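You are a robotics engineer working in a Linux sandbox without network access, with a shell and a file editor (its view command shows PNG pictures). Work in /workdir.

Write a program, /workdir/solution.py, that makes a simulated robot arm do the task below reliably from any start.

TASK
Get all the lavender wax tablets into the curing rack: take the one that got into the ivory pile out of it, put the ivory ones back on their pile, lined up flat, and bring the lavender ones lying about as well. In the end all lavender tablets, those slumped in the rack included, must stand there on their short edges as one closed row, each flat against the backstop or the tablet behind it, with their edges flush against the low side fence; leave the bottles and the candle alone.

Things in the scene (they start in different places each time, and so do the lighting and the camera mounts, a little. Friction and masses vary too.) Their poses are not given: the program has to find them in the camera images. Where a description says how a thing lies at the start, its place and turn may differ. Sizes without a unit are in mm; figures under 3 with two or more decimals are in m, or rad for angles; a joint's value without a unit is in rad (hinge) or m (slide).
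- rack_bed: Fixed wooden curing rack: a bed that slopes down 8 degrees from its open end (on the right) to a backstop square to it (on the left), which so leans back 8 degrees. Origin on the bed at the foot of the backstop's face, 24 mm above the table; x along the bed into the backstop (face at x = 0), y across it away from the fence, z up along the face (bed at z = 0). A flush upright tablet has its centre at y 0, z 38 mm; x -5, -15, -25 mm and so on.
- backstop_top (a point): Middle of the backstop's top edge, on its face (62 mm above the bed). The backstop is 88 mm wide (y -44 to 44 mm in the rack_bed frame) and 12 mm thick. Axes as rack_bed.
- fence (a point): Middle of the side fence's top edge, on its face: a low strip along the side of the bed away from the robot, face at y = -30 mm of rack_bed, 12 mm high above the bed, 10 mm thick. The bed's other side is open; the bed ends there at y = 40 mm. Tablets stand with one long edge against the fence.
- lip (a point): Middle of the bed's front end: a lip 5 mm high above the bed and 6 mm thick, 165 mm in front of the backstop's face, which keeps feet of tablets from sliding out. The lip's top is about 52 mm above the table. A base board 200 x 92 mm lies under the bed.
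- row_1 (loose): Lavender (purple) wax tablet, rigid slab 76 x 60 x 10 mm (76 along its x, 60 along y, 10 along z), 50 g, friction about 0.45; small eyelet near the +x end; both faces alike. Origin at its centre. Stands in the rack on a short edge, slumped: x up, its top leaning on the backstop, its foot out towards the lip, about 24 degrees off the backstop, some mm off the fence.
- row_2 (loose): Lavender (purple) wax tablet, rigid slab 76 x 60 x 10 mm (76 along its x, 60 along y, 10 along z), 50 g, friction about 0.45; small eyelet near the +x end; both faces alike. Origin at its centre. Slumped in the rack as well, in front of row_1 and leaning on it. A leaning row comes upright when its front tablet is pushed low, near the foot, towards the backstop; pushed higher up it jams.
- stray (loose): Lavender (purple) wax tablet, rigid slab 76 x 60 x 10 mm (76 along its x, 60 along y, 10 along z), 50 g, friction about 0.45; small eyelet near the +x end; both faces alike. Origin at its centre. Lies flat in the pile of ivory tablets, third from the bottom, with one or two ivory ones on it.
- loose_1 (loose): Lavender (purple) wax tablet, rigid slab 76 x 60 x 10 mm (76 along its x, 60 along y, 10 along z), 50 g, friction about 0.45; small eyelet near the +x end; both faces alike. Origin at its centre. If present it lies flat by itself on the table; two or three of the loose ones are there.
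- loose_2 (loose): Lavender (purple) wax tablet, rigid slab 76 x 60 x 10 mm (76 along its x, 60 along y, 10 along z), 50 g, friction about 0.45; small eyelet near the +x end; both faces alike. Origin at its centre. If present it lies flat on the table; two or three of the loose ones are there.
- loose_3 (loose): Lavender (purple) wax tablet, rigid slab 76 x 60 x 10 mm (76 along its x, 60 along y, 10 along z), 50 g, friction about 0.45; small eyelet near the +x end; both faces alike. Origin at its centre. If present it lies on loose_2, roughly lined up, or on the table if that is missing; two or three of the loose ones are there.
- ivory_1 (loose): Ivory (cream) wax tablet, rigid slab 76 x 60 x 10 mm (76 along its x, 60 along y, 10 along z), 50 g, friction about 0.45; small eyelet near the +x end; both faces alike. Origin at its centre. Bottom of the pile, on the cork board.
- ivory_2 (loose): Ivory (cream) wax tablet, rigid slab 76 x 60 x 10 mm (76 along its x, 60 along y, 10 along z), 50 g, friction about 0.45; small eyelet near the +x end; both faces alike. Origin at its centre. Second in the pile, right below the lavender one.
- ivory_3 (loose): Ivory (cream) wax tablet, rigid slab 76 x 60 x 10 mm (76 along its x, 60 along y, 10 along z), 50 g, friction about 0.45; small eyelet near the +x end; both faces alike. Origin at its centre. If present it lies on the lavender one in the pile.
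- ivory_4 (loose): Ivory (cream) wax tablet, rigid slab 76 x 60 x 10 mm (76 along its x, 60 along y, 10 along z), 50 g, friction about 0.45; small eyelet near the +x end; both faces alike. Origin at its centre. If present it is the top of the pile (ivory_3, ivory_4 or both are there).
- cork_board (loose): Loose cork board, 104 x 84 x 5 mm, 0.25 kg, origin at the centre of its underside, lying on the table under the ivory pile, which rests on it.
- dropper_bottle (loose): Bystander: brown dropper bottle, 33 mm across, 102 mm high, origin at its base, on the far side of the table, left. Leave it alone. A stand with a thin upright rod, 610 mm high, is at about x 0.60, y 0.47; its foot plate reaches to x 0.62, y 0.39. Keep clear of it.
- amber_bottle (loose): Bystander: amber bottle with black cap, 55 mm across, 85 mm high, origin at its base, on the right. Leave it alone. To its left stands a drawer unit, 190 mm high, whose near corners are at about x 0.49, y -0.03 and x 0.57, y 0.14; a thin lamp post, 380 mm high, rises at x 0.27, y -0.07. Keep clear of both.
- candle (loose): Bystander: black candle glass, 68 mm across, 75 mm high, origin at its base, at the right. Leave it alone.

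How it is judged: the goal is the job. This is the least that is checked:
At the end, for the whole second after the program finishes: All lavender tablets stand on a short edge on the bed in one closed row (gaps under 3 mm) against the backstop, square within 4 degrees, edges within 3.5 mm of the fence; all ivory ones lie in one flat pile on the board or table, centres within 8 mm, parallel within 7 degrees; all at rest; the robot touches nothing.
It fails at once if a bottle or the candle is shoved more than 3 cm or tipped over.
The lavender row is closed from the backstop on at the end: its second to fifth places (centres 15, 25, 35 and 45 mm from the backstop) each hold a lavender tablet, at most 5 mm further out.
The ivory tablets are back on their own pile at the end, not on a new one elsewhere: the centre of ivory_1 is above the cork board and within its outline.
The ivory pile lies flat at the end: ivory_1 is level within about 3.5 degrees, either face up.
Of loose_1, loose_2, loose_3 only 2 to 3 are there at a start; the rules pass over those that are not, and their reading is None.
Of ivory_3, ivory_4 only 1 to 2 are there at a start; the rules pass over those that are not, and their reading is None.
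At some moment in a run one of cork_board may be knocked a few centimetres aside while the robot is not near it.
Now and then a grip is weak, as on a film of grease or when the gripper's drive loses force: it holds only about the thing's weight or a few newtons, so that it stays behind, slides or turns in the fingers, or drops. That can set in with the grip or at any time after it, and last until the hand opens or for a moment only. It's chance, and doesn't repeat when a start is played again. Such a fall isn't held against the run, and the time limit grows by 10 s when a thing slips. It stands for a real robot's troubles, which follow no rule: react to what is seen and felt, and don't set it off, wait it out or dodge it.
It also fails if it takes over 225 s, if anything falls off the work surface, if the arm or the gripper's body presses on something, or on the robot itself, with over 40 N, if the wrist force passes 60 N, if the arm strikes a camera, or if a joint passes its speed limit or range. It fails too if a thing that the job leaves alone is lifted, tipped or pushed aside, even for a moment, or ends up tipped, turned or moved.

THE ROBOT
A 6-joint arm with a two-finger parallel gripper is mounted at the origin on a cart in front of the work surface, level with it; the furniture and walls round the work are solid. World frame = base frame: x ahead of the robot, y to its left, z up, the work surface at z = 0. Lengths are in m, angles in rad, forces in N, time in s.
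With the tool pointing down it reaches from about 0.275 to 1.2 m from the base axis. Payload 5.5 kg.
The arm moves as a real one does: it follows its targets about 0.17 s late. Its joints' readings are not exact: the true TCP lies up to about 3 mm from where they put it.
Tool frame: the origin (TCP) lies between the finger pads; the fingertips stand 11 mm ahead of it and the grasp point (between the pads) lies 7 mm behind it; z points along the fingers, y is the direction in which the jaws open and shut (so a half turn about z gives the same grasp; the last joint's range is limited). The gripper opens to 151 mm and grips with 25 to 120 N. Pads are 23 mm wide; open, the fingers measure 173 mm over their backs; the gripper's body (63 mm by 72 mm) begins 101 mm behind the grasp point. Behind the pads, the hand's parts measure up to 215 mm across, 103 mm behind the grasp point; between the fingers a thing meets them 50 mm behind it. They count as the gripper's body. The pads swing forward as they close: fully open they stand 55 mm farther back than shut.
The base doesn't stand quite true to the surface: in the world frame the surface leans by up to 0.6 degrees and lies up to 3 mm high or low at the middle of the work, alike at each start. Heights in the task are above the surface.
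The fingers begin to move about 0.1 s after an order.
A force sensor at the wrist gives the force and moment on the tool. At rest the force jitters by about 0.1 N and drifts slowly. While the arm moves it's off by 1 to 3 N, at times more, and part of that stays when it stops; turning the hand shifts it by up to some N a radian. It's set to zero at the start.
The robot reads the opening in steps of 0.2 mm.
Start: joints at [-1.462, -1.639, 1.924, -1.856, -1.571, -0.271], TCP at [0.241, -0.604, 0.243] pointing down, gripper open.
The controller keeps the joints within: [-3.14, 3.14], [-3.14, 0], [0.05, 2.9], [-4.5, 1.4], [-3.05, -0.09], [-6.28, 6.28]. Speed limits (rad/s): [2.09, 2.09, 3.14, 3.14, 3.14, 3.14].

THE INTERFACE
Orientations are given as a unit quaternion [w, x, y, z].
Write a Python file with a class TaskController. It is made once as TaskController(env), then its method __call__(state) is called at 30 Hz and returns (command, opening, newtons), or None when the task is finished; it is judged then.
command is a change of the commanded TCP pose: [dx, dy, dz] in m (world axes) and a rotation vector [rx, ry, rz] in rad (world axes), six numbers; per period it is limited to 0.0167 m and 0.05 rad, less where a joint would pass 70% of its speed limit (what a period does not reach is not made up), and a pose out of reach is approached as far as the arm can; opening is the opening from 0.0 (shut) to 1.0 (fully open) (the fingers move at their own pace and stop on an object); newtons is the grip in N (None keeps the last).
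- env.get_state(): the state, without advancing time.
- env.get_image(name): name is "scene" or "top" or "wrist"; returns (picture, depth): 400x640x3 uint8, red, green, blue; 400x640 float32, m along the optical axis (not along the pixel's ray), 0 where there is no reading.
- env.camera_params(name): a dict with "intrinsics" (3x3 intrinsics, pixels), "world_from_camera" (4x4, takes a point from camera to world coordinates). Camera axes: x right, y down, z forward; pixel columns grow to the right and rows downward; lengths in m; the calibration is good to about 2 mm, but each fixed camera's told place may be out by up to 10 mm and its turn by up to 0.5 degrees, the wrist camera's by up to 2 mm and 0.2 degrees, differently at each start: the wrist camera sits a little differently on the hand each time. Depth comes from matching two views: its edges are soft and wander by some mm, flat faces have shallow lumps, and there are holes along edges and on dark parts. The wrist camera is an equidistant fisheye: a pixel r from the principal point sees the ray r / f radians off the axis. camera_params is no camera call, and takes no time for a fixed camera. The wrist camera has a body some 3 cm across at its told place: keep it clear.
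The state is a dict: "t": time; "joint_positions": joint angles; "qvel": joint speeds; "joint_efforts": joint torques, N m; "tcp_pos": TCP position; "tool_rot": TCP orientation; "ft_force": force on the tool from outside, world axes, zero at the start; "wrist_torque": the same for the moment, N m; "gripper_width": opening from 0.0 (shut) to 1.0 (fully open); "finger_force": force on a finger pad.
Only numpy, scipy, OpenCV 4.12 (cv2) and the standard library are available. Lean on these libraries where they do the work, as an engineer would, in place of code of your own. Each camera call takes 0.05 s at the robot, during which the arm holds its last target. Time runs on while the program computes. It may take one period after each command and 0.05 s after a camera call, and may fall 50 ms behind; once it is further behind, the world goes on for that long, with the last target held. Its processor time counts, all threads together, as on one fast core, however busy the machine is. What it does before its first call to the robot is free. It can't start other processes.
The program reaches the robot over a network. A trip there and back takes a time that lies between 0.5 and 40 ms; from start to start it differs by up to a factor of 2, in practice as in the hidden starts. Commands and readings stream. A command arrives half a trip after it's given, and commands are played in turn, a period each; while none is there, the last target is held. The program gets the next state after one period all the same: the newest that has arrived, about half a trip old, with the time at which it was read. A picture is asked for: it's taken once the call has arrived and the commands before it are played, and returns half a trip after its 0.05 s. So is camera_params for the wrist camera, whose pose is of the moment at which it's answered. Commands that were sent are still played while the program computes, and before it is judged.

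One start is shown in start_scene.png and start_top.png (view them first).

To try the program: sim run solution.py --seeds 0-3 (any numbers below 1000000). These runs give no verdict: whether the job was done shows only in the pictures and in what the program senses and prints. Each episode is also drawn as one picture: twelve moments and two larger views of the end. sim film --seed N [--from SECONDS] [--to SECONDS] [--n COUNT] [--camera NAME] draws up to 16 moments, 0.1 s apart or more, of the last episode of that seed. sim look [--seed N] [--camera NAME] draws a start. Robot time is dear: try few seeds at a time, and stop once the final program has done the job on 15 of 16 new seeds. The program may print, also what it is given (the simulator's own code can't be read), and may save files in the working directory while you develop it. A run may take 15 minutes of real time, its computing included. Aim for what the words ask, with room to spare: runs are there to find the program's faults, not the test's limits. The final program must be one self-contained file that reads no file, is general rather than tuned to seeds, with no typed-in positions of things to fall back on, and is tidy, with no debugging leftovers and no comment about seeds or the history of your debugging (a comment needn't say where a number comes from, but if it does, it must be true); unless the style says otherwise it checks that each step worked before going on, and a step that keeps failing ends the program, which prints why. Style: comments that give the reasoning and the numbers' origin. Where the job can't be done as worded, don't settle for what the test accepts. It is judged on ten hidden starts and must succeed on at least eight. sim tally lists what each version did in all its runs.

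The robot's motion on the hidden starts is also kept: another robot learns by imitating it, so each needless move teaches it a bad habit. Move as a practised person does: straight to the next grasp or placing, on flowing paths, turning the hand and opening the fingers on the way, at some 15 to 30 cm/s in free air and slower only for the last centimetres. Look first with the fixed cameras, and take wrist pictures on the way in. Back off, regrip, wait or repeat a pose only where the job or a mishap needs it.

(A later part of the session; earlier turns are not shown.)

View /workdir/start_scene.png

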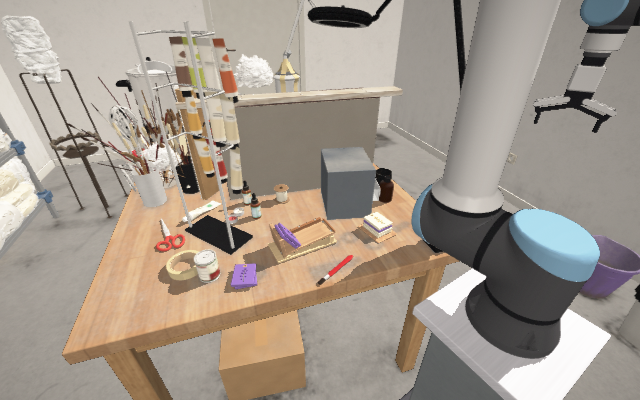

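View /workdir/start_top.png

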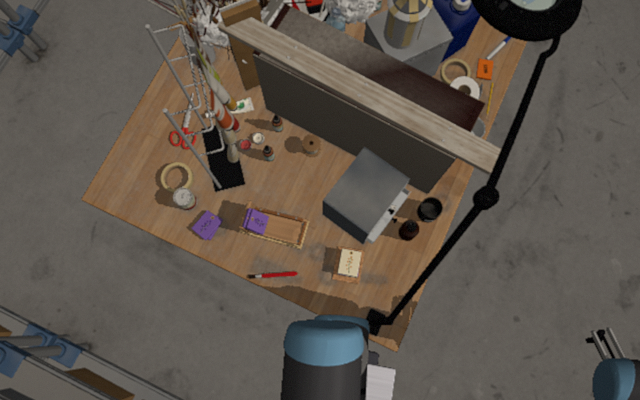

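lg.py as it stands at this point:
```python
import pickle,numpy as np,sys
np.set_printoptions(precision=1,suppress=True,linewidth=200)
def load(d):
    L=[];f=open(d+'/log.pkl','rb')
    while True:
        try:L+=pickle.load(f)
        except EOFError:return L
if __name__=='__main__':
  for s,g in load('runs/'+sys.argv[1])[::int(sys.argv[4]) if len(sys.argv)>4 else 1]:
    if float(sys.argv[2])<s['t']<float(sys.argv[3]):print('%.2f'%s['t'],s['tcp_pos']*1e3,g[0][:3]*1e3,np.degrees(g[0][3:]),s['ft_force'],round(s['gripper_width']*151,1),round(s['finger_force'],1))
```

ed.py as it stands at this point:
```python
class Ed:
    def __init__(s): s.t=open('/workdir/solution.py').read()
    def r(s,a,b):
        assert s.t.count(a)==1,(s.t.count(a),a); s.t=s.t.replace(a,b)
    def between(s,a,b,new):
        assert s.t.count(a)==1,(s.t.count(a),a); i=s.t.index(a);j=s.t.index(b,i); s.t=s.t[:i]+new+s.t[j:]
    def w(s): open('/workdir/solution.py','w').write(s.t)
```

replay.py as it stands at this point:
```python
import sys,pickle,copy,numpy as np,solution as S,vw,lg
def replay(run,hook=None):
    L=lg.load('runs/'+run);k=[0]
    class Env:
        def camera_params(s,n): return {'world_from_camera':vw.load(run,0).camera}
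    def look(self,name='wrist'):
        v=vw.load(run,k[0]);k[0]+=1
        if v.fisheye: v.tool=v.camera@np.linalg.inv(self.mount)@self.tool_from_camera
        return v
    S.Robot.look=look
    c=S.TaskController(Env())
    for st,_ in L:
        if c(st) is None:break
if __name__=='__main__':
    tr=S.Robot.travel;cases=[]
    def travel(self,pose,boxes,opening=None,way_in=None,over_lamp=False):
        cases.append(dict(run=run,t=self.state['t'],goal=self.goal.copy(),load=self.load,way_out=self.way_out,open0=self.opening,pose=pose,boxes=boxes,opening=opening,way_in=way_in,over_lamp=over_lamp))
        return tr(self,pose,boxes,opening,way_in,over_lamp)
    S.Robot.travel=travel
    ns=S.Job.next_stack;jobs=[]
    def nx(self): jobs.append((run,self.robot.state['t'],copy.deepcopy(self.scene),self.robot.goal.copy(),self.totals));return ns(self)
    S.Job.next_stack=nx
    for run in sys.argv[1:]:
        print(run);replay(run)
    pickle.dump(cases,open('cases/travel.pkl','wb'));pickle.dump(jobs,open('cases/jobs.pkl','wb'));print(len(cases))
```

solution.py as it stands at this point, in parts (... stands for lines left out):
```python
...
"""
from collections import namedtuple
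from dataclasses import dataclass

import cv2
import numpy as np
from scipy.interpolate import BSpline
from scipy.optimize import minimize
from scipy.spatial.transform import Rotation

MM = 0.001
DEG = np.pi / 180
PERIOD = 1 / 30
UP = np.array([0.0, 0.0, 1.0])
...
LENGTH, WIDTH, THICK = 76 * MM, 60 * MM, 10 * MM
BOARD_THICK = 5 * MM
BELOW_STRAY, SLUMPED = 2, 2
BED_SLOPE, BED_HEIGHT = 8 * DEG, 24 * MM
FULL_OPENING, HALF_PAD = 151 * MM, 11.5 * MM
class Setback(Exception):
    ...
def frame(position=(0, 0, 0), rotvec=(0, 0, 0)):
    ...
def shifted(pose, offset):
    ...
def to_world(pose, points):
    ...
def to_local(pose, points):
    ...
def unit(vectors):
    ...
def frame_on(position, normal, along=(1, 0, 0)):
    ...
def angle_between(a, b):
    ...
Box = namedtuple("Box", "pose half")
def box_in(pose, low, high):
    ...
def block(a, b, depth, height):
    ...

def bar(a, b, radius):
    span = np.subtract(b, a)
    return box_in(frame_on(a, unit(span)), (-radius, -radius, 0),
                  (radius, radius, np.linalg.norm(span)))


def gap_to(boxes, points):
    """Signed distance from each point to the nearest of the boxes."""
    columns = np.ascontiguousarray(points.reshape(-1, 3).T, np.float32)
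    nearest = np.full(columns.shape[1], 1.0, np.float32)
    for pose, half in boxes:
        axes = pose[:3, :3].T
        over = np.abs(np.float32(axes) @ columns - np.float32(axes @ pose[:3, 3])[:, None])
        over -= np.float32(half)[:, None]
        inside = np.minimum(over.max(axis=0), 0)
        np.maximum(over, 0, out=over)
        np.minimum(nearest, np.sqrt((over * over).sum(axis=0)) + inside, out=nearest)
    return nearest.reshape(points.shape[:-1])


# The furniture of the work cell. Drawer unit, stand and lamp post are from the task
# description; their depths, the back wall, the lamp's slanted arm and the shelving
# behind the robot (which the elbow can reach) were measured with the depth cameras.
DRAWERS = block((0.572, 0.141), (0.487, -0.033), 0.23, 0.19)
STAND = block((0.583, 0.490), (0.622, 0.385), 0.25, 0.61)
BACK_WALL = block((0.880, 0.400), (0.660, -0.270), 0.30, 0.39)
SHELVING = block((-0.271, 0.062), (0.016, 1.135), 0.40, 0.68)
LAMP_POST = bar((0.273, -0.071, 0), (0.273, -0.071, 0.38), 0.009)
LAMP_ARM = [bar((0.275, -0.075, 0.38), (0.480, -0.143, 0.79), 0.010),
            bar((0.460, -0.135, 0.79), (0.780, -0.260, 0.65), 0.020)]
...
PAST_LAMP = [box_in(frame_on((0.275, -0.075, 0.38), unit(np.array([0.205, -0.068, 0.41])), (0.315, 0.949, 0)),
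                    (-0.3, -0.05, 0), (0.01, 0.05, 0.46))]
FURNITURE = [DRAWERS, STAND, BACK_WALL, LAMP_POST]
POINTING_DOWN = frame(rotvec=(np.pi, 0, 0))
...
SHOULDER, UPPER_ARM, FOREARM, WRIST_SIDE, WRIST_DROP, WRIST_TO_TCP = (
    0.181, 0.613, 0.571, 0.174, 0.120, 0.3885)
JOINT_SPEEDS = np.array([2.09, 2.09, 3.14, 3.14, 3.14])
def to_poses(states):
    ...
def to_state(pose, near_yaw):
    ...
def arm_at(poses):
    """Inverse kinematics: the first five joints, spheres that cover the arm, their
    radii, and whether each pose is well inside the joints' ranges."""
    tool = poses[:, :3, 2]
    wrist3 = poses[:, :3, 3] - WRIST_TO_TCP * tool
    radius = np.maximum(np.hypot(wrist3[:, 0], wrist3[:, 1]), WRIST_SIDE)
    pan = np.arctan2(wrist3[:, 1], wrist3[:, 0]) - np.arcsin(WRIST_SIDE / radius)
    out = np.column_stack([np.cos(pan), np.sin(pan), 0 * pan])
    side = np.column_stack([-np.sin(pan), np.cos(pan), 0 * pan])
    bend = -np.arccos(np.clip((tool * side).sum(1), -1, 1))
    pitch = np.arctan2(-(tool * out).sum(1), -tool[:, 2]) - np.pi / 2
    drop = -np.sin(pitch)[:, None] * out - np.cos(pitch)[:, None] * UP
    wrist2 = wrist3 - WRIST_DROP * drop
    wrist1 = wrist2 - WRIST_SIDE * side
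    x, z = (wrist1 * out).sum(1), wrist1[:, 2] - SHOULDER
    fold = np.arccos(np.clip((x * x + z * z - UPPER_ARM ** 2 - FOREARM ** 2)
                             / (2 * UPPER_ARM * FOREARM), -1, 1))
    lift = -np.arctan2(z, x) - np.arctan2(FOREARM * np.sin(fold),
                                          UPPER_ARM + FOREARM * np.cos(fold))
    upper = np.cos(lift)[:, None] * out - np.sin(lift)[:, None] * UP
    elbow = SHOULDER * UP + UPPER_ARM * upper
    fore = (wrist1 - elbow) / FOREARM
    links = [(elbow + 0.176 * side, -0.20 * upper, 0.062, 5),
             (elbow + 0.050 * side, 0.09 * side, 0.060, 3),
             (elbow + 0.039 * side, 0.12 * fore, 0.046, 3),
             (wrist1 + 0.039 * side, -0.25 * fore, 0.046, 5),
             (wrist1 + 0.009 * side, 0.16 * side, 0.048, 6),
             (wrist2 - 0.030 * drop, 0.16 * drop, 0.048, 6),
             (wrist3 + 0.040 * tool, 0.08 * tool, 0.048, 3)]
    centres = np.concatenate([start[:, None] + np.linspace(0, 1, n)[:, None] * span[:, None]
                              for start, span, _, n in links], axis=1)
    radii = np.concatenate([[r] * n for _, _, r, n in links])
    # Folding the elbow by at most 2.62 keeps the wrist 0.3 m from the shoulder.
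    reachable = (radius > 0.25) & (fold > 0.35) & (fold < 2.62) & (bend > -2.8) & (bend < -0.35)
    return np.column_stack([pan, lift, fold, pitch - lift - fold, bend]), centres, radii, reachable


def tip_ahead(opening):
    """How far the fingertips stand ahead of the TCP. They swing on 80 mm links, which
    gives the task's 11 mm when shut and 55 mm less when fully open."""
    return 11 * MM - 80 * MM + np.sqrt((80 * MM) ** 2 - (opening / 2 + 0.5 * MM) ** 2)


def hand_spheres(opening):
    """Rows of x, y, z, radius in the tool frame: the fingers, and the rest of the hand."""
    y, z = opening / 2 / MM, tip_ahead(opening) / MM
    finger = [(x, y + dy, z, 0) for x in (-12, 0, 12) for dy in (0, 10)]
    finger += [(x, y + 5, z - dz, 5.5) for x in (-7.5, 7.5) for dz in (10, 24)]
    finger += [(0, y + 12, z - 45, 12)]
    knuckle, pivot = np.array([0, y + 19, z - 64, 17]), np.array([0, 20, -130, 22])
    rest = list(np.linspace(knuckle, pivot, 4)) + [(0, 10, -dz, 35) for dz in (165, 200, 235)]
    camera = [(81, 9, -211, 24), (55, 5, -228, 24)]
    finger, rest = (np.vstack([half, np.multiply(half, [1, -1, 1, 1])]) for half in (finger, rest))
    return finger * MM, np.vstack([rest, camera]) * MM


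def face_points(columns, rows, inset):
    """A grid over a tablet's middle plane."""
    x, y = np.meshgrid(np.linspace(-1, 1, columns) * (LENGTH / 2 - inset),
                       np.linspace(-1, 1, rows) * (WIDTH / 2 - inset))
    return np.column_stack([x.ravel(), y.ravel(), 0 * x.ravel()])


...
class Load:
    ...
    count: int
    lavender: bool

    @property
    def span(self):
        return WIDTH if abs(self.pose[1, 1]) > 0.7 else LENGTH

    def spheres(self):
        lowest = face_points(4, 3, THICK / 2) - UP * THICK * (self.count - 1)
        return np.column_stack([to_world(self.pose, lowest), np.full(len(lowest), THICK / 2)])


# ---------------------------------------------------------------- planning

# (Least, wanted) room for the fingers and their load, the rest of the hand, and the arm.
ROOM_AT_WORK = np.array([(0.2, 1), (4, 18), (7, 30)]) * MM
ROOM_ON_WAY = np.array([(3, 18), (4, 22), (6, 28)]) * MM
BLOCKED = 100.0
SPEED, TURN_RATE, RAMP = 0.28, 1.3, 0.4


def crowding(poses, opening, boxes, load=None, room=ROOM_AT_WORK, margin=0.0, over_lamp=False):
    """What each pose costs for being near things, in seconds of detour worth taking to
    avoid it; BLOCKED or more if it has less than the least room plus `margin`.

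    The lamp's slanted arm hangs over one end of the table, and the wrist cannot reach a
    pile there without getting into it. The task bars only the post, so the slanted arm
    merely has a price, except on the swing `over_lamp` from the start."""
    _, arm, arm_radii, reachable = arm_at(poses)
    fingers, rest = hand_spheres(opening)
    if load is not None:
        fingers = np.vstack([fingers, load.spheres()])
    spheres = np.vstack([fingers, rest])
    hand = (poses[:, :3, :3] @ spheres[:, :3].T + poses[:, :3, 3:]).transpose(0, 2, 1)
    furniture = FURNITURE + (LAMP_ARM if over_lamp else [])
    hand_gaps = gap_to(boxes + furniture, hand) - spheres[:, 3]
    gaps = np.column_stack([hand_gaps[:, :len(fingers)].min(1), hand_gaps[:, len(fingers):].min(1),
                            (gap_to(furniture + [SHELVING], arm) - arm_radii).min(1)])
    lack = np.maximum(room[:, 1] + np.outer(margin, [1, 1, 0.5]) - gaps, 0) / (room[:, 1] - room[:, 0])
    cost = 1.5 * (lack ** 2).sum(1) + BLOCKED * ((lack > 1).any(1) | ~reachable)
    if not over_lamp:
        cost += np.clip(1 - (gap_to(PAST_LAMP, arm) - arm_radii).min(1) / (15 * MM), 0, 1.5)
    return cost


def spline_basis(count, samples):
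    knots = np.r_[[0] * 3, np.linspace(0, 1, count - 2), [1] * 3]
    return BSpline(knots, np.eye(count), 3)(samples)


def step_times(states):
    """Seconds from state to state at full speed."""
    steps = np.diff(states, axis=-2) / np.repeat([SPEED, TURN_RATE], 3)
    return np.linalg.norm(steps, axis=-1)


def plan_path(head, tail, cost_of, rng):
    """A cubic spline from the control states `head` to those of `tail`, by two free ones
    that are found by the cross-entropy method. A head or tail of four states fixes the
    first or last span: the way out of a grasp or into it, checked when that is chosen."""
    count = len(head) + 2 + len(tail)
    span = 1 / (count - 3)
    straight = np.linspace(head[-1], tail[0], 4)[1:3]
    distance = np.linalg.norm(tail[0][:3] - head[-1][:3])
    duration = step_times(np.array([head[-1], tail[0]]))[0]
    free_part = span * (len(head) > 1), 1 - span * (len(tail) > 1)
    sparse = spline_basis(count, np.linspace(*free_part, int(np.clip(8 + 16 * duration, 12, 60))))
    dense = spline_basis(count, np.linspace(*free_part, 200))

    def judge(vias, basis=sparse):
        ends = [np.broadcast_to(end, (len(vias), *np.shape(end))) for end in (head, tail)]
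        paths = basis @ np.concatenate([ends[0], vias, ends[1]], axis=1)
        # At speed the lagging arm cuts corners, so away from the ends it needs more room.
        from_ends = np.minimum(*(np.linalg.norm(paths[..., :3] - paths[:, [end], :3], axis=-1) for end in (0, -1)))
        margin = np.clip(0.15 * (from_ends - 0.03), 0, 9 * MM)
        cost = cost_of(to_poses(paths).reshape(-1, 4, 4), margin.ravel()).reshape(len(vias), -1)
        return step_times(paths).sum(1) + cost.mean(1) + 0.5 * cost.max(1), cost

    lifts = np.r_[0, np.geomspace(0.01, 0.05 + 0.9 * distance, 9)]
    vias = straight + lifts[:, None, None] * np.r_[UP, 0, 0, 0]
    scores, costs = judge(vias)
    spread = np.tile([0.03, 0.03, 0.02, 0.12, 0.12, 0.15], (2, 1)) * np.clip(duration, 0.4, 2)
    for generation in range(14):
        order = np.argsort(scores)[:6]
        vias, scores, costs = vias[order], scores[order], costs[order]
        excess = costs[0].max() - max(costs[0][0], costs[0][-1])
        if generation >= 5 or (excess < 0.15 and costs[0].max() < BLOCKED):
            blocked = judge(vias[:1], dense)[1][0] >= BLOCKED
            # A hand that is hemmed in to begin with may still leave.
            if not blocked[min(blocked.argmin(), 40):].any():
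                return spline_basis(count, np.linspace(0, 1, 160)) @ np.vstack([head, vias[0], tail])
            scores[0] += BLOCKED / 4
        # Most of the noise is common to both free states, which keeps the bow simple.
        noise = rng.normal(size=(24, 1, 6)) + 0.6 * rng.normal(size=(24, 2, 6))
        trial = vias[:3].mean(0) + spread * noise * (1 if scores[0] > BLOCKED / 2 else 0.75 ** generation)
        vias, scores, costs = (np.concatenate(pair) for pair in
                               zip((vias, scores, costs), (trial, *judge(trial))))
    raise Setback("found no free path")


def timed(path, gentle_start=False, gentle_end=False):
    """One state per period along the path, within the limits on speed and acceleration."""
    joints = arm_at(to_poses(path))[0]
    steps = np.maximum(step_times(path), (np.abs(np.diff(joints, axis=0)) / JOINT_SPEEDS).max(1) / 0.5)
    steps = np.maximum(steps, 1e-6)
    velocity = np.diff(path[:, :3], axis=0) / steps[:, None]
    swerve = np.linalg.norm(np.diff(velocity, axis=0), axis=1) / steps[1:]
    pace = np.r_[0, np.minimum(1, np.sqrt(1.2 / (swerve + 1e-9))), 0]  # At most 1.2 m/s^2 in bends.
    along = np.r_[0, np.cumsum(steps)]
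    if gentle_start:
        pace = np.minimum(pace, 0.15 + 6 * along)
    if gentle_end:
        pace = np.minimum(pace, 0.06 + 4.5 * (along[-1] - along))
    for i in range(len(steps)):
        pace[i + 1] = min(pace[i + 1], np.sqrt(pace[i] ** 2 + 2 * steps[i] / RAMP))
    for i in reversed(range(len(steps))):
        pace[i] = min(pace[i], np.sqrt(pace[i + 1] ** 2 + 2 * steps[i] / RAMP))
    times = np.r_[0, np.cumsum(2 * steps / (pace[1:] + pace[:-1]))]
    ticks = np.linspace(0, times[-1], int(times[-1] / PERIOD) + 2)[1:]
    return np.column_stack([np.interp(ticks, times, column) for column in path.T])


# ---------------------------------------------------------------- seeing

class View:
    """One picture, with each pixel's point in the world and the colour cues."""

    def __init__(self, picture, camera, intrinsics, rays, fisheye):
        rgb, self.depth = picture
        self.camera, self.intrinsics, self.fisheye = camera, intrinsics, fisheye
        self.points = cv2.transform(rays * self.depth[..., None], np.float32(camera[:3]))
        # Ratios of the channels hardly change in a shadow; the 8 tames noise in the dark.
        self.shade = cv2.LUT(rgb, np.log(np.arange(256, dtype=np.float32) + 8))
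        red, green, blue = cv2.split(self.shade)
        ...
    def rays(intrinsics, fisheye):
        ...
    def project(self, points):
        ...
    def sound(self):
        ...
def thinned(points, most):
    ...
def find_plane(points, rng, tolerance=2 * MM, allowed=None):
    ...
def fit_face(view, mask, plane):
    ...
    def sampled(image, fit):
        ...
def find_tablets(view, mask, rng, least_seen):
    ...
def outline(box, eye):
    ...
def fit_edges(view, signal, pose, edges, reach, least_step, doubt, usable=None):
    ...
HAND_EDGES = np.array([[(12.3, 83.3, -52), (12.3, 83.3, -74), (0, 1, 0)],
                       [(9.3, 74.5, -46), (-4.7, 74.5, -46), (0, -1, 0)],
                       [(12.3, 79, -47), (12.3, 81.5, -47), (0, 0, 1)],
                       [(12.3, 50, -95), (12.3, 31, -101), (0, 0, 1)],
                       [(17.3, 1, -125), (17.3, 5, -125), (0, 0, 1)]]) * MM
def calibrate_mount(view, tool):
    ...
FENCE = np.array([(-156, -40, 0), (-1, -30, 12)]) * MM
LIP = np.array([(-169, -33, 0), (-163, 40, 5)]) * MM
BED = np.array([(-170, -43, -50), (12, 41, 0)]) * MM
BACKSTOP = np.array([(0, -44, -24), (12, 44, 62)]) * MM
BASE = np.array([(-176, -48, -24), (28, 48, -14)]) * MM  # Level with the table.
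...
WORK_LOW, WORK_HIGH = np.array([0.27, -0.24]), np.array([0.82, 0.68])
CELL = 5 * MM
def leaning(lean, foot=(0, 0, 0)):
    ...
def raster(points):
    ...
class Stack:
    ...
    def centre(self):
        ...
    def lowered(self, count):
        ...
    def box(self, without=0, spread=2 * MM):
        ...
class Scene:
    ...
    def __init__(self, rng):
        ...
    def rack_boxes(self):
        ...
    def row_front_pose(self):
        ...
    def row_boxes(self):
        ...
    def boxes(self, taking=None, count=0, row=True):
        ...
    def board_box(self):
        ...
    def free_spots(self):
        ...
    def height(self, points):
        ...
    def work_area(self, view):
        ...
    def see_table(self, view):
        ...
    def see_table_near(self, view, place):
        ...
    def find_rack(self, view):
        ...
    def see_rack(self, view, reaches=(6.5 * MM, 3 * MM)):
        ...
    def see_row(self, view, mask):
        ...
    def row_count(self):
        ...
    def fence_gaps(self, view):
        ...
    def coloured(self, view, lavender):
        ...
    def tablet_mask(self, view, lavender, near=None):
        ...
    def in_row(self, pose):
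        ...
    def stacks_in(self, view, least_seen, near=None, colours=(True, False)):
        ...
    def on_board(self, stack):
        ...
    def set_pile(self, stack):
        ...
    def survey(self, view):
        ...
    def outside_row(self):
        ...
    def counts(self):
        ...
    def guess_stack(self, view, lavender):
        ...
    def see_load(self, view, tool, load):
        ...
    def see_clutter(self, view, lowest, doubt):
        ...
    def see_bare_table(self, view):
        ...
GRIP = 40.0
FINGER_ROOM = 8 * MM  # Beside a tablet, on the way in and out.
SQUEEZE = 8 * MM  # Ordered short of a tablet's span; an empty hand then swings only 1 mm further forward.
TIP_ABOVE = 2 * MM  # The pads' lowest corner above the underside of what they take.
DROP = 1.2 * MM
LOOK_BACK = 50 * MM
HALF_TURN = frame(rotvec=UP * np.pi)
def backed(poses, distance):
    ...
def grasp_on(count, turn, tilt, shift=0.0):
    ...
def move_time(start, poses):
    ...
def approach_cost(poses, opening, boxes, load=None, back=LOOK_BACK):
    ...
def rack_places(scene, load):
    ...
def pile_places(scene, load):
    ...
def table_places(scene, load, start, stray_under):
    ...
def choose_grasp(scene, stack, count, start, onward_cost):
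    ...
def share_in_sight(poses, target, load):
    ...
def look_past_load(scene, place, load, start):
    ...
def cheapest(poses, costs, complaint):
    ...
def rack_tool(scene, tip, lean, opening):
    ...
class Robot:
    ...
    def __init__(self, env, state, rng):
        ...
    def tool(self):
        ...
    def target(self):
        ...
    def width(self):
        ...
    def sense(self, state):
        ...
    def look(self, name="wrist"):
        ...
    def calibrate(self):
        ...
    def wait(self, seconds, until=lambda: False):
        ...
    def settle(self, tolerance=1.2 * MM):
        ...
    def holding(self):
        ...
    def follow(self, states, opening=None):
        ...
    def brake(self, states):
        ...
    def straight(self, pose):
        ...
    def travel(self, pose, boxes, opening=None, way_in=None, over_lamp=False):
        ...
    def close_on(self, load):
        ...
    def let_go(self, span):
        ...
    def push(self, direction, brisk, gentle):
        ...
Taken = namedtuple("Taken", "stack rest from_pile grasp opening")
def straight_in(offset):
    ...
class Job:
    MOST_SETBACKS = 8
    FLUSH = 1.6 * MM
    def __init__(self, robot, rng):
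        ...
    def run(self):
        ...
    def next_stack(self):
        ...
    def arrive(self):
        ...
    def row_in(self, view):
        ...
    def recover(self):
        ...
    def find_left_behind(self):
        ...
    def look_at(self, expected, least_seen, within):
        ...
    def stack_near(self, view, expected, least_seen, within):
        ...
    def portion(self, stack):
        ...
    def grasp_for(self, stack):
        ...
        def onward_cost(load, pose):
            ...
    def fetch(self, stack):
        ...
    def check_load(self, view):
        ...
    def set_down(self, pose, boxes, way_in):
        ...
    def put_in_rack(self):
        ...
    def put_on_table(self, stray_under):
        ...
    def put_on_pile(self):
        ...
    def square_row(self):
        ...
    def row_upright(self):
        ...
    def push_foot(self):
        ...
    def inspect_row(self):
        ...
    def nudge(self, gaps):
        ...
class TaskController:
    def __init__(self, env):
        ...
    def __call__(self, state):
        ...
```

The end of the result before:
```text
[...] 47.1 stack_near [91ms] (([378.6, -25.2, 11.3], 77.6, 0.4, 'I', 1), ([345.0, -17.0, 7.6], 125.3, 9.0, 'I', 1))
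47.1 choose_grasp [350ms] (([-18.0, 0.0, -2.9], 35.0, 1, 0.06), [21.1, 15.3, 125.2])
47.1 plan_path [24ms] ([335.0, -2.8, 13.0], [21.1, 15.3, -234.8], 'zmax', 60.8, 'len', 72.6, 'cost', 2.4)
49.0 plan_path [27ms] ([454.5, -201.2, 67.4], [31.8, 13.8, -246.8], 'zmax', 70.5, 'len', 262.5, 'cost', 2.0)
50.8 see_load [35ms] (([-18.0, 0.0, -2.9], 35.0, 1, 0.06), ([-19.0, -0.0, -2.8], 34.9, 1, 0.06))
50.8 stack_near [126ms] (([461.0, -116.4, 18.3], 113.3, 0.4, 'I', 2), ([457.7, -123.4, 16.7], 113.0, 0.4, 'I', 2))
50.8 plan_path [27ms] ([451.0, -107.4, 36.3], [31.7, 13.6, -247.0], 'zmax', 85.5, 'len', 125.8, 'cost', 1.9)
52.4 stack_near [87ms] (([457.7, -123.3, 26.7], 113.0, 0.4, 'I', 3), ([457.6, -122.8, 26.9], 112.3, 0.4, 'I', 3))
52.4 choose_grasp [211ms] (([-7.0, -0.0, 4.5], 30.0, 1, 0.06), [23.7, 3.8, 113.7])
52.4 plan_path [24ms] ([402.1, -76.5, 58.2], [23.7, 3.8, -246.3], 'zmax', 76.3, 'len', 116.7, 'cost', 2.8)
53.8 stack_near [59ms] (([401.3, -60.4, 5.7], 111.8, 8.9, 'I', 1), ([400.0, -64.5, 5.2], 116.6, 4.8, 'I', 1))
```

```bash
cd /workdir && cat > gr.py <<'E'
import lg,sys,numpy as np
for run in sys.argv[1:]:
    L=lg.load('runs/'+run);f=np.array([s['finger_force'] for s,_ in L]);w=np.array([s['gripper_width']*151 for s,_ in L]);t=[s['t'] for s,_ in L]
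    for i in np.flatnonzero((f[1:]>5)&(f[:-1]<=5)):
        j=i+1+np.argmax(np.r_[f[i+1:],0]<5)
        print(run,'%.1f'%t[i],w[i:i+9],w[i+12:j-3:10],f[i+1:i+6],'%.0f'%f[j-4])
E
python3 gr.py s0 s2 s3 s4 s5 s6 s1
```

```text
s0 8.9 [63.1 58.3 57.8 57.8 57.8 57.8 57.8 57.8 57.8] [57.8 57.8 57.8 57.8 57.8 57.8 57.8 57.8] [35.8 42.5 42.5 42.2 42.4] 42
s0 15.5 [63.1 58.3 57.8 57.8 57.8 57.8 57.8 57.8 57.8] [57.8 57.8 57.8 57.8 57.8 57.8 57.8 57.8] [34.3 41.1 41.  41.2 42.4] 42
s0 22.2 [63.1 58.3 58.  58.  58.  58.  58.  58.  58. ] [58. 58. 58. 58. 58. 58. 58. 58.] [36.8 42.8 42.7 42.4 42.4] 42
s0 30.2 [63.1 59.  59.  59.  59.  59.  59.  59.  59. ] [59. 59. 59. 59. 59. 59. 59. 59. 59. 59. 59. 59. 59.] [40.  41.7 41.8 41.9 42.5] 43
s0 35.8 [63.1 58.7 58.7 58.7 58.7 58.7 58.7 58.7 58.7] [58.7 58.7 58.7 58.7 58.7 58.7 58.7 58.7 58.7 58.7 58.7 58.7 58.7] [38.2 42.7 42.7 42.6 42.6] 43
s0 49.0 [63.1 58.1 58.  58.  57.8 57.8 57.8 57.8 57.8] [57.8 57.8 57.8 57.8 57.8 57.8 57.8 57.8 57.8] [34.6 40.4 40.5 41.1 42.1] 42
s0 55.0 [63.1 58.3] [] [35.9] 0
s2 11.4 [63.1 58.3 58.  58.  58.  58.  58.  58.  58. ] [58. 58. 58. 58. 58. 58. 58. 58. 58. 58.] [37.2 42.3 42.3 42.1 42.3] 43
s2 19.2 [63.1 58.3 58.  58.  58.  58.  58.  58.  58. ] [58. 58. 58. 58. 58. 58. 58. 58. 58. 58. 58. 58.] [38.2 42.6 42.6 42.5 42.3] 43
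s2 27.6 [63.1 59.2 59.4 59.6 59.6 59.6 59.6 59.6 58.9] [58.9 58.9 58.9 58.9 58.9 58.9 58.9 58.9 58.9 58.9 58.9 58.9 58.9] [39.5 31.4 22.4 20.4 19.8] 48
s2 42.8 [63.1 58.5 58.1 58.1 58.1 58.1 58.1 58.1 58.1] [58.1 58.1 58.1 58.1 58.1 58.1 58.1 58.1 58.1 58.1 58.1 58.1] [37.5 40.6 40.6 41.4 42.4] 43
s2 55.2 [63.1 58.5 58.1 58.1 58.1 58.1 58.1 58.1 58.1] [58.1 58.1 58.1 58.1 58.1 58.1 58.1 58.1 58.1 58.1 58.1 58.1] [37.8 42.6 42.5 42.1 42.4] 42
s2 64.6 [63.1 58.5 58.1 58.1 58.1 58.1 58.1 58.1 58.1] [58.1 58.1 58.1 58.1 58.1 58.1 58.1 58.1 58.1 58.1 58.1 58.1 58.1] [38.3 42.8 42.7 42.3 42.4] 42
s2 72.2 [ 0.  0.  0.  0.  0. -0. -0. -0. -0.] [] [5.1 4.6 4.  3.6 3.2] 2
s2 77.6 [ 0.  0.  0.  0.  0.  0.  0. -0.  0.] [] [5.6 6.2 4.2 2.  0.2] 2
s3 11.1 [63.1 58.3 58.  58.  58.  58.  58.  58.  58. ] [58. 58. 58. 58. 58. 58. 58. 58. 58.] [37.6 42.4 42.5 42.4 42.4] 43
s3 19.1 [63.1 58.3 58.  58.  58.  58.  58.  58.  58. ] [58. 58. 58. 58. 58. 58. 58. 58. 58. 58. 58.] [37.3 42.1 42.2 42.3 42.4] 43
s3 26.4 [79.1 75.1 74.9 74.9 74.9 74.9 74.9 74.9 74.9] [74.9 74.9 74.9 74.9 74.9 74.9 74.9 74.9 74.9 74.9 74.9] [40.9 44.  44.1 44.3 44.8] 45
s3 31.6 [79.1 74.5 74.4 74.4 74.4 74.2 74.2 74.2 74.2] [] [39.4 44.3 44.2 44.  44.6] 45
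s3 32.0 [75.8 73.6 73.6 73.6 73.6 73.6 73.6 73.6 73.6] [73.6 73.6 73.6 73.6 73.6 73.6 73.6 73.6 73.6 73.6 73.6 73.6 73.6 73.6 73.6] [49.2 49.1 49.1 49.1 49.1] 49
s3 42.9 [63.1 58.3 58.  58.  58.  58.  58.  58.  58. ] [58. 58. 58. 58. 58. 58. 58. 58.] [38.  42.6 42.6 42.5 42.4] 43
s3 49.9 [ 0.  0.  0.  0.  0.  0.  0. -0.  0.] [] [5.6 3.7 1.7 0.2 0. ] 2
s4 10.9 [63.1 58.1 57.6 57.6 57.6 57.6 57.6 57.6 57.6] [57.6 57.6 57.6 57.6 57.6 57.6 57.6 57.6 57.6 57.6 57.6] [31.3 42.2 42.2 42.1 42.2] 43
s4 19.7 [63.1 58.3 57.8 57.8 57.8 57.8 57.8 57.8 57.8] [57.4 57.4 57.4 57.4 57.4 57.4 57.4 57.4 57.4 57.4 57.4 57.4] [35.  41.9 41.8 41.9 42.4] 47
s4 27.4 [79.1 74.7 74.4 74.4 74.4 74.4 74.4 74.4 74.4] [74.4 74.4 74.4 74.4 74.4] [38.1 44.7 44.7 44.4 44.7] 45
s4 32.5 [63.1 58.1 57.6 57.6 57.6 57.6 57.6 57.6 57.6] [57.6 57.6 57.6 57.6 57.6 57.6 57.6 57.6 57.6 57.6] [31.4 42.4 42.4 42.1 42.3] 42
s4 39.5 [79.1 75.3 75.3 75.3 75.3 75.1 75.1 75.1 75.1] [75.1 75.1 75.1 75.1 75.1 75.1 75.1 75.1 75.1 75.1] [40.9 43.8 43.8 44.4 44.8] 45
s4 48.7 [79.1 74.5 74.4 74.4 74.2 74.2 74.2 74.2 74.2] [74.2 74.2 74.2 74.2 74.2 74.2 74.2 74.2 74.2 74.2 74.2 74.2 74.2 74.2] [37.6 41.5 41.6 42.7 44.7] 45
s4 59.0 [63.1 58.1 57.8 57.8 57.8 57.8 57.8 57.8 57.8] [57.8 57.8 57.8 57.8 57.8 57.8 57.8 57.8 57.8 57.8 57.8 57.8 57.8 57.8 57.8 57.8 57.8 57.8] [33.8 42.1 42.1 42.1 42.3] 42
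s4 66.5 [63.1 58.1 57.6 57.6 57.6 57.6 57.6 57.6 57.6] [] [32.6 42.5 42.4 42.2 42.3] 42
s4 66.9 [59.8 55.6 55.4 55.4 55.4 55.4 55.4 55.4 55.4] [55.4 55.4 55.4 55.4 55.4 55.4 55.4 55.4 55.4] [42.5 42.1 42.1 42.1 42.1] 42
s4 75.7 [79.1 74.5 74.2 74.2 74.2 74.2 74.2 74.2 74.2] [74.2 74.2 74.2 74.2 74.2 74.2 74.2 74.2 74.2] [38.2 43.6 43.5 43.6 44.6] 45
s4 83.1 [79.1 74.5 74.2 74.2 74.2 74.2 74.2 74.2 74.2] [74.2 74.2 74.2 74.2 74.2 74.2 74.2 74.2 74.2 74.2] [38.1 43.4 43.4 43.6 44.6] 45
s5 11.4 [63.1 58.1 57.8 57.8 57.8 57.8 57.8 57.8 57.8] [58.3 58.3 58.3 58.3 58.3 58.3 58.3 58.3 58.3] [33.6 42.  42.1 42.1 42.3] 29
s5 19.3 [63.1 58.1 57.8 57.8 57.8 57.8 57.8 57.8 57.8] [57.8 57.8 57.8 57.8 57.8 57.8 57.8 57.8 57.8 57.8 57.8 57.8] [33.2 42.1 42.2 42.1 42.3] 42
s5 26.8 [79.1 75.1 74.9 74.9 74.9 74.9 74.9 74.9 74.9] [74.9 74.9 74.9 74.9 74.9 74.9 74.9 74.9] [38.8 42.8 42.8 43.6 44.7] 45
s6 12.4 [63.1 58.1 57.8 57.8 57.8 57.8 57.8 57.8 57.8] [57.8 57.8 57.8 57.8 57.8 57.8 57.8 57.8 57.8 57.8 57.8 57.8] [33.9 41.6 41.6 42.2 42.4] 42
s6 20.5 [63.1 58.1 57.8 57.8 57.8 57.8 57.8 57.8 57.8] [57.8 57.8 57.8 57.8 57.8 57.8 57.8 57.8 57.8] [33.6 42.  42.1 42.1 42.3] 43
s6 28.7 [63.1 58.1 57.8 57.8 57.8 57.8 57.8 57.8 57.8] [57.8 57.8 57.8 57.8 57.8 57.8 57.8 57.8 57.8 57.8 57.8 57.8] [33.6 41.6 41.7 42.1 42.3] 42
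s6 36.7 [79.1 75.3] [] [41.] 0
s1 11.0 [63.1 58.1 57.8 57.8 57.8 57.8 57.8 57.8 57.8] [59.2 59.2 59.2 59.2 59.2 59.2 59.2 59.2] [34.  42.2 42.2 42.  42.3] 13
s1 18.0 [63.1 58.1 57.8 57.8 57.8 57.8 57.8 57.8 57.8] [57.8 57.8 57.8 57.8 57.8 57.8 57.8 57.8 57.8 57.8] [33.6 42.  42.  42.1 42.3] 42
s1 24.9 [79.1 75.3 75.3 75.3 75.3 75.3 75.3 75.3 75.3] [75.3 75.3 75.3 75.3 75.3 75.3 75.3 75.3] [41.  42.8 42.9 43.7 44.8] 45
s1 29.0 [79.1 74.9 74.9 74.9 74.9 74.9 74.9 74.9 74.9] [74.9 74.9 74.9 74.9 74.9 74.9 74.9 74.9] [40.6 44.8 44.8 44.5 44.7] 45
s1 35.6 [63.1 58.1 57.8 57.8 57.8 57.8 57.8 57.8 57.8] [57.8 57.8 57.8 57.8 57.8 57.8 57.8 57.8] [33.5 41.7 41.7 42.1 42.3] 42
s1 42.6 [0. 0. 0. 0. 0. 0. 0. 0. 0.] [] [5.7 6.2 4.2 2.1 0.4] 3
```

```bash
cd /workdir && cp solution.py v12.py && cat > x1.py <<'E'
from ed import Ed
e=Ed()
e.r("from scipy.optimize import minimize","from scipy.optimize import least_squares, minimize")
e.r('''    radii, and whether each pose is well inside the joints' ranges."""''','''    radii, and the strain: 0 with room to spare, 1 at the end of the usable reach."""''')
e.r('''    reachable = (radius > 0.25) & (fold > 0.35) & (fold < 2.62) & (bend > -2.8) & (bend < -0.35)
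    return np.column_stack([pan, lift, fold, pitch - lift - fold, bend]), centres, radii, reachable
''','''    spare = np.min([(radius - 0.25) / 0.015, (fold - 0.35) / 0.2, (2.62 - fold) / 0.05,
                    (bend + 2.8) / 0.2, (-0.35 - bend) / 0.2], axis=0)
    joints = np.column_stack([pan, lift, fold, pitch - lift - fold, bend])
    return joints, centres, radii, np.maximum(1 - spare, 0)
''')
e.between("def hand_spheres(opening):","def face_points",'''# Spheres that cover the hand's +y half: x, y, z and radius in mm in the tool frame, and
# the share of the fingertip's swing by which each moves. Measured in the cameras' pictures.
FINGER = ([(x, y, 0, 0, 1) for x in (-12, 0, 12) for y in (0, 10)]
          + [(x, 5, z, 5.5, 1) for x in (-7.5, 7.5) for z in (-10, -24)] + [(0, 12, -45, 12, 1)])
HAND_BODY = (list(np.linspace((0, 19, -64, 17, 1), (0, 20, -130, 22, 0), 4))
             + [(0, 10, z, 35, 0) for z in (-165, -200, -235)])
CAMERA = [(81, 9, -211, 24, 0), (55, 5, -228, 24, 0)]
OTHER_HALF = np.array([1, -1, 1, 1, 1])
HAND = np.vstack([CAMERA, HAND_BODY, HAND_BODY * OTHER_HALF, FINGER, FINGER * OTHER_HALF])
BODY_SPHERES = len(CAMERA) + 2 * len(HAND_BODY)


def hand_spheres(openings, load):
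    """Centres (for each opening) and radii of the spheres on the hand and its load."""
    tips = np.column_stack([0 * openings, openings / 2, tip_ahead(openings)])
    swing = HAND[:, 4:] * tips[:, None]
    swing[..., 1] *= np.where(HAND_SIDE, 1, -1)
    centres, radii = HAND[:, :3] * MM + swing, HAND[:, 3] * MM
    if load is not None:
        lowest = to_world(load.pose, face_points(4, 3, THICK / 2) - UP * THICK * (load.count - 1))
        centres = np.concatenate([centres, np.tile(lowest, (len(centres), 1, 1))], axis=1)
        radii = np.r_[radii, [THICK / 2] * len(lowest)]
    return centres, radii


''')
e.r('''OTHER_HALF = np.array([1, -1, 1, 1, 1])
HAND = np.vstack([CAMERA, HAND_BODY, HAND_BODY * OTHER_HALF, FINGER, FINGER * OTHER_HALF])
''','''HAND = np.vstack([CAMERA, HAND_BODY, HAND_BODY, FINGER, FINGER])
HAND_SIDE = np.repeat([1, 1, -1, 1, -1], [len(part) for part in (CAMERA, HAND_BODY, HAND_BODY, FINGER, FINGER)])
''')
e.r('''    swing = HAND[:, 4:] * tips[:, None]
    swing[..., 1] *= np.where(HAND_SIDE, 1, -1)
    centres, radii = HAND[:, :3] * MM + swing, HAND[:, 3] * MM
''','''    centres, radii = HAND[:, :3] * MM + HAND[:, 4:] * tips[:, None], HAND[:, 3] * MM
    centres[..., 1] *= HAND_SIDE
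''')
e.between('''
    def spheres(self):''','''

# ---------------------------------------------------------------- planning''','')
e.between("def crowding(","def spline_basis",'''def shortfalls(poses, opening, boxes, load=None, room=ROOM_AT_WORK, margin=0.0, over_lamp=False):
    """For each pose, how short of room the fingers, the rest of the hand, the arm and the
    joints are: 0 with the wanted room (plus `margin`), 1 with the least.

    A fifth column is for the lamp's slanted arm. It hangs over one end of the table, and
    the wrist cannot reach a pile there without getting into it. The task bars only the
    post, so the slanted arm merely has a price, except on the first swing `over_lamp`."""
    _, arm, arm_radii, strain = arm_at(poses)
    centres, radii = hand_spheres(np.atleast_1d(opening), load)
    hand = centres @ poses[:, :3, :3].transpose(0, 2, 1) + poses[:, None, :3, 3]
    furniture = FURNITURE + (LAMP_ARM if over_lamp else [])
    hand_gaps = gap_to(boxes + furniture, hand, within=0.07) - radii
    gaps = np.column_stack([hand_gaps[:, BODY_SPHERES:].min(1), hand_gaps[:, :BODY_SPHERES].min(1),
                            (gap_to(furniture + [SHELVING], arm, within=0.1) - arm_radii).min(1)])
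    lack = np.maximum(room[:, 1] + np.outer(margin, [1, 1, 0.5]) - gaps, 0) / (room[:, 1] - room[:, 0])
    in_lamp = 0 * strain if over_lamp else 1 - (gap_to(PAST_LAMP, arm) - arm_radii).min(1) / (15 * MM)
    return np.column_stack([lack, strain, np.clip(in_lamp / 1.5, 0, 1)])


def crowding(poses, opening, boxes, load=None, room=ROOM_AT_WORK):
    """What each pose costs for being near things, in seconds of detour worth taking to
    avoid it; BLOCKED or more if it has less than the least room."""
    lack = shortfalls(poses, opening, boxes, load, room)
    return 1.5 * (lack ** 2).sum(1) + BLOCKED * (lack > 1).any(1)


''')
e.between("def gap_to(","# The furniture of",'''def gap_to(boxes, points, within=1.0):
    """Signed distance from each point to the nearest of the boxes, up to `within`."""
    columns = np.ascontiguousarray(points.reshape(-1, 3).T, np.float32)
    nearest = np.full(columns.shape[1], within, np.float32)
    low, high = columns.min(axis=1, initial=9) - within, columns.max(axis=1, initial=-9) + within
    for pose, half in boxes:
        axes = pose[:3, :3].T
        extent = half @ np.abs(axes)
        if (pose[:3, 3] - extent > high).any() or (pose[:3, 3] + extent < low).any():
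            continue
        over = np.abs(np.float32(axes) @ columns - np.float32(axes @ pose[:3, 3])[:, None])
        over -= np.float32(half)[:, None]
        inside = np.minimum(over.max(axis=0), 0)
        np.maximum(over, 0, out=over)
        np.minimum(nearest, np.sqrt((over * over).sum(axis=0)) + inside, out=nearest)
    return nearest.reshape(points.shape[:-1])


''')
e.between("def step_times(","def timed(",'''def step_times(states):
    """Seconds from state to state at full speed."""
    return np.linalg.norm(np.diff(states, axis=-2) / FULL_SPEED, axis=-1)


class Route:
    """A cubic spline from the control states `head` to those of `tail` by three free ones,
    which least squares bends round what is in the way. A head or tail of four states fixes
    the first or last span: the way out of a grasp or into it, checked when that is chosen.
    `lack_of(poses, progress, margin)` gives the shortfalls along the free part."""
    FREE = 3

    def __init__(self, head, tail, lack_of):
        self.head, self.tail, self.lack_of = head, tail, lack_of
        self.count = len(head) + self.FREE + len(tail)
        span = 1 / (self.count - 3)
        self.free_part = span * (len(head) > 1), 1 - span * (len(tail) > 1)
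        self.duration = step_times(np.array([head[-1], tail[0]]))[0] + 0.1
        self.basis = self.sampling(int(np.clip(8 + 14 * self.duration, 12, 60)))

    def sampling(self, count):
        return spline_basis(self.count, np.linspace(*self.free_part, count))

    def states(self, vias, basis):
        return basis @ np.vstack([self.head, vias.reshape(-1, 6), self.tail])

    def lack(self, paths):
        # At speed the lagging arm cuts corners, so away from the ends it needs more room.
        from_ends = np.minimum(*(np.linalg.norm(paths[..., :3] - paths[:, [end], :3], axis=-1)
                                 for end in (0, -1)))
        margin = np.clip(0.15 * (from_ends - 0.03), 0, 9 * MM).ravel()
        progress = np.tile(np.linspace(0, 1, paths.shape[1]), len(paths))
        return self.lack_of(to_poses(paths).reshape(-1, 4, 4), progress, margin).reshape(*paths.shape[:2], -1)

    def penalty(self, paths):
        """Mild while there is room to spare, steep towards the least room."""
        lack = self.lack(paths)
        lack[..., :4] += 6 * np.maximum(lack[..., :4] - 0.6, 0)
        return lack * np.sqrt(2 / paths.shape[1])

    def effort(self, path):
        """Residuals whose squares add up to about half the path's time."""
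        return np.diff(path, axis=0) / FULL_SPEED * np.sqrt(len(path) / 2 / self.duration)

    def residuals(self, vias):
        path = self.states(vias, self.basis)
        return np.r_[self.effort(path).ravel(), self.penalty(path[None]).ravel()]

    def jacobian(self, vias):
        """Each sample's penalty depends on its own state alone, so six nudges give it all."""
        free = self.basis[:, len(self.head):-len(self.tail)]
        nudges = 0.005 * FULL_SPEED
        penalties = self.penalty(self.states(vias, self.basis) + (np.eye(7, 6) * nudges)[:, None])
        slopes = np.einsum("dsp,sv,d->spvd", penalties[:6] - penalties[6], free, 1 / nudges)
        effort = np.kron(np.diff(free, axis=0), np.diag(1 / FULL_SPEED)) * np.sqrt(len(free) / 2 / self.duration)
        return np.vstack([effort, slopes.reshape(-1, vias.size)])

    def is_free(self, vias):
        lack = self.lack(self.states(vias, self.sampling(150))[None])[0]
        # A hand that is hemmed in at either end may still leave or arrive.
        fading = np.clip(np.linspace(3, -3, len(lack)), 0, 1)[:, None]
        return (lack <= np.maximum(1, np.maximum(lack[0] * fading, lack[-1] * fading[::-1]) + 0.05)).all()

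    def plan(self):
        straight = np.linspace(self.head[-1], self.tail[0], self.FREE + 2)[1:-1]
        across = self.tail[0][:3] - self.head[-1][:3]
        reach = 0.04 + np.linalg.norm(across)
        bows = [np.r_[reach * (up * UP + side * unit(np.cross(UP, across))), 0, 0, 0]
                for up, side in ((0, 0), (0.15, 0), (0.15, 0.25), (0.15, -0.25), (0.4, 0), (0.8, 0))]
        guesses = [(straight + bow).ravel() for bow in bows]
        for guess in sorted(guesses, key=lambda vias: np.sum(self.residuals(vias) ** 2)):
            vias = least_squares(self.residuals, guess, self.jacobian, ftol=0.01, max_nfev=16,
                                 x_scale=np.tile(0.3 * FULL_SPEED, self.FREE)).x
            if self.is_free(vias):
                return self.states(vias, spline_basis(self.count, np.linspace(0, 1, 160)))
        raise Setback("found no free path")


''')
e.r("SPEED, TURN_RATE, RAMP = 0.28, 1.3, 0.4\n","SPEED, TURN_RATE, RAMP = 0.28, 1.3, 0.4\nFULL_SPEED = np.repeat([SPEED, TURN_RATE], 3)\n")
e.w()
E
python3 x1.py; cat > pl1.py <<'E'
from solution import *
import solution as S,pickle,time,sys
np.set_printoptions(precision=1,suppress=True,linewidth=220)
C=pickle.load(open('cases/travel.pkl','rb'))
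seen=set();T=[];tot=0
ls=S.least_squares;N=[]
def ls2(*a,**k):
    r=ls(*a,**k);N.append((r.nfev,r.njev,round(r.cost*2,2)));return r
S.least_squares=ls2
def route(c):
    start,end=c['goal'],to_state(c['pose'],c['goal'][5]);head,tail=[start],[end]
    if c['way_out'] is not None: head+=[start+np.r_[c['way_out']*s,0,0,0] for s in (.5,1,1.3)]
    if c['way_in'] is not None: tail=[end+np.r_[o,0,0,0] for o in c['way_in']]+tail
    w=c['open0'] if c['opening'] is None else c['opening']
    return Route(np.array(head),np.array(tail),lambda poses,pr,m:shortfalls(poses,np.interp(pr,(.1,.7),(c['open0'],w)),c['boxes'],c['load'],ROOM_ON_WAY,m,c['over_lamp']))
if __name__=='__main__':
  for i,c in enumerate(C):
    k=(c['run'],round(c['t'],2))
    if k in seen: continue
    seen.add(k);R=route(c);start,end=R.head[0],R.tail[-1];N.clear();t=time.process_time()
    try:
        p=R.plan();T.append(time.process_time()-t)
        L=np.linalg.norm(np.diff(p[:,:3],axis=0),axis=1).sum();d=np.linalg.norm(end[:3]-start[:3]);dur=len(timed(p))/30;tot+=dur
        if L>1.4*d+.06 or len(N)>1: print(i,k,'len',round(L*1e3),round(d*1e3),'%.1fs'%dur,start[:3]*1e3,start[3:]/DEG,end[:3]*1e3,end[3:]/DEG,'zmax %d'%(p[:,2].max()*1e3),N,'%dms'%(T[-1]*1e3))
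    except Setback:
        print(i,k,'FAIL',start[:3]*1e3,start[3:]/DEG,'->',end[:3]*1e3,end[3:]/DEG,c['load'] is not None,N)
  print(np.percentile(T,(50,90,100))*1e3,tot)
E
OMP_NUM_THREADS=1 timeout 900 python3 pl1.py
```

```text
0 ('s0', 0.0) len 1402 933 5.7s [ 241.  -603.7  243. ] [  0.    0.  -68.2] [613.3 250.2 300. ] [   0.    0. -180.] zmax 738 [(14, 9, np.float64(34.25)), (12, 7, np.float64(63.91)), (16, 11, np.float64(48.13)), (16, 11, np.float64(3.94))] 843ms
13 ('s0', 25.31) len 680 438 3.0s [515.8 324.   67.8] [  28.9   -6.3 -102. ] [ 468.3 -110.8   91.8] [ 26.6  13.1 -64. ] zmax 307 [(15, 10, np.float64(3.09))] 218ms
26 ('s0', 55.07) len 411 159 2.2s [398.3 -61.2  11.6] [  18.     9.2 -243.5] [ 456.3 -194.7   74.8] [  22.7    9.4 -247.8] zmax 226 [(3, 3, np.float64(24.59))] 67ms
34 ('s2', 0.0) len 1350 853 5.5s [ 241.  -603.7  243. ] [  0.    0.  -68.2] [570.7 181.3 300. ] [   0.    0. -180.] zmax 716 [(12, 8, np.float64(30.76)), (15, 11, np.float64(37.16)), (15, 10, np.float64(3.96))] 575ms
55 ('s2', 50.73) len 668 371 2.9s [ 448.2 -105.3   80.5] [  9.7   0.7 -85.6] [590.8 236.3  61.8] [  5.    8.4 -31.5] zmax 319 [(9, 7, np.float64(2.91))] 175ms
69 ('s3', 0.0) len 1208 849 5.1s [ 241.  -603.7  243. ] [ -0.   -0.  -68.2] [537.7 189.3 300. ] [   0.    0. -180.] zmax 638 [(16, 6, np.float64(33.95)), (16, 6, np.float64(29.31)), (16, 10, np.float64(3.45))] 519ms
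74 ('s3', 14.63) len 314 170 2.6s [454.8 270.3  62.5] [ 17.5  -0.9 -92.5] [462.8 438.8  45.1] [ 13.4 -32.3  23.3] zmax 148 [(10, 8, np.float64(1.3))] 226ms
92 ('s4', 0.0) len 1430 917 6.0s [ 241.  -603.7  243. ] [  0.    0.  -68.2] [558.4 255.1 300. ] [   0.    0. -180.] zmax 788 [(16, 10, np.float64(28.52)), (16, 12, np.float64(32.48)), (16, 12, np.float64(18.63)), (16, 10, np.float64(4.51))] 997ms
105 ('s4', 29.68) len 94 10 2.2s [465.4 495.8   2.1] [   4.    -2.5 -120. ] [458.8 498.9   8.9] [-20.4 -34.6 -30.3] zmax 38 [(6, 5, np.float64(0.86))] 116ms
117 ('s4', 53.8) len 146 7 4.5s [658.4 302.8   4.7] [  12.7    7.4 -240. ] [664.3 302.3   9.3] [ 19.6 -34.8  29.7] zmax 60 [(7, 5, np.float64(2.38))] 200ms
139 ('s5', 0.0) len 1376 897 5.6s [ 241.  -603.7  243. ] [ -0.   -0.  -68.2] [572.6 228.1 300. ] [   0.    0. -180.] zmax 736 [(10, 6, np.float64(39.81)), (13, 7, np.float64(39.5)), (16, 9, np.float64(35.31)), (16, 13, np.float64(3.86))] 768ms
168 ('s6', 0.0) len 1263 882 5.2s [ 241.  -603.7  243. ] [ -0.    0.  -68.2] [572.3 211.3 300. ] [   0.    0. -180.] zmax 686 [(11, 6, np.float64(31.49)), (12, 9, np.float64(38.08)), (16, 12, np.float64(3.36))] 575ms
183 ('s6', 36.77) len 978 209 4.2s [447.8  87.9  27.8] [  3.3   9.3 -21.5] [628.3 194.1  33.4] [-5.3  8.6 30. ] zmax 490 [(16, 11, np.float64(61.2))] 287ms
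[119.4 248.9 997.4] 277.73333333333346
```

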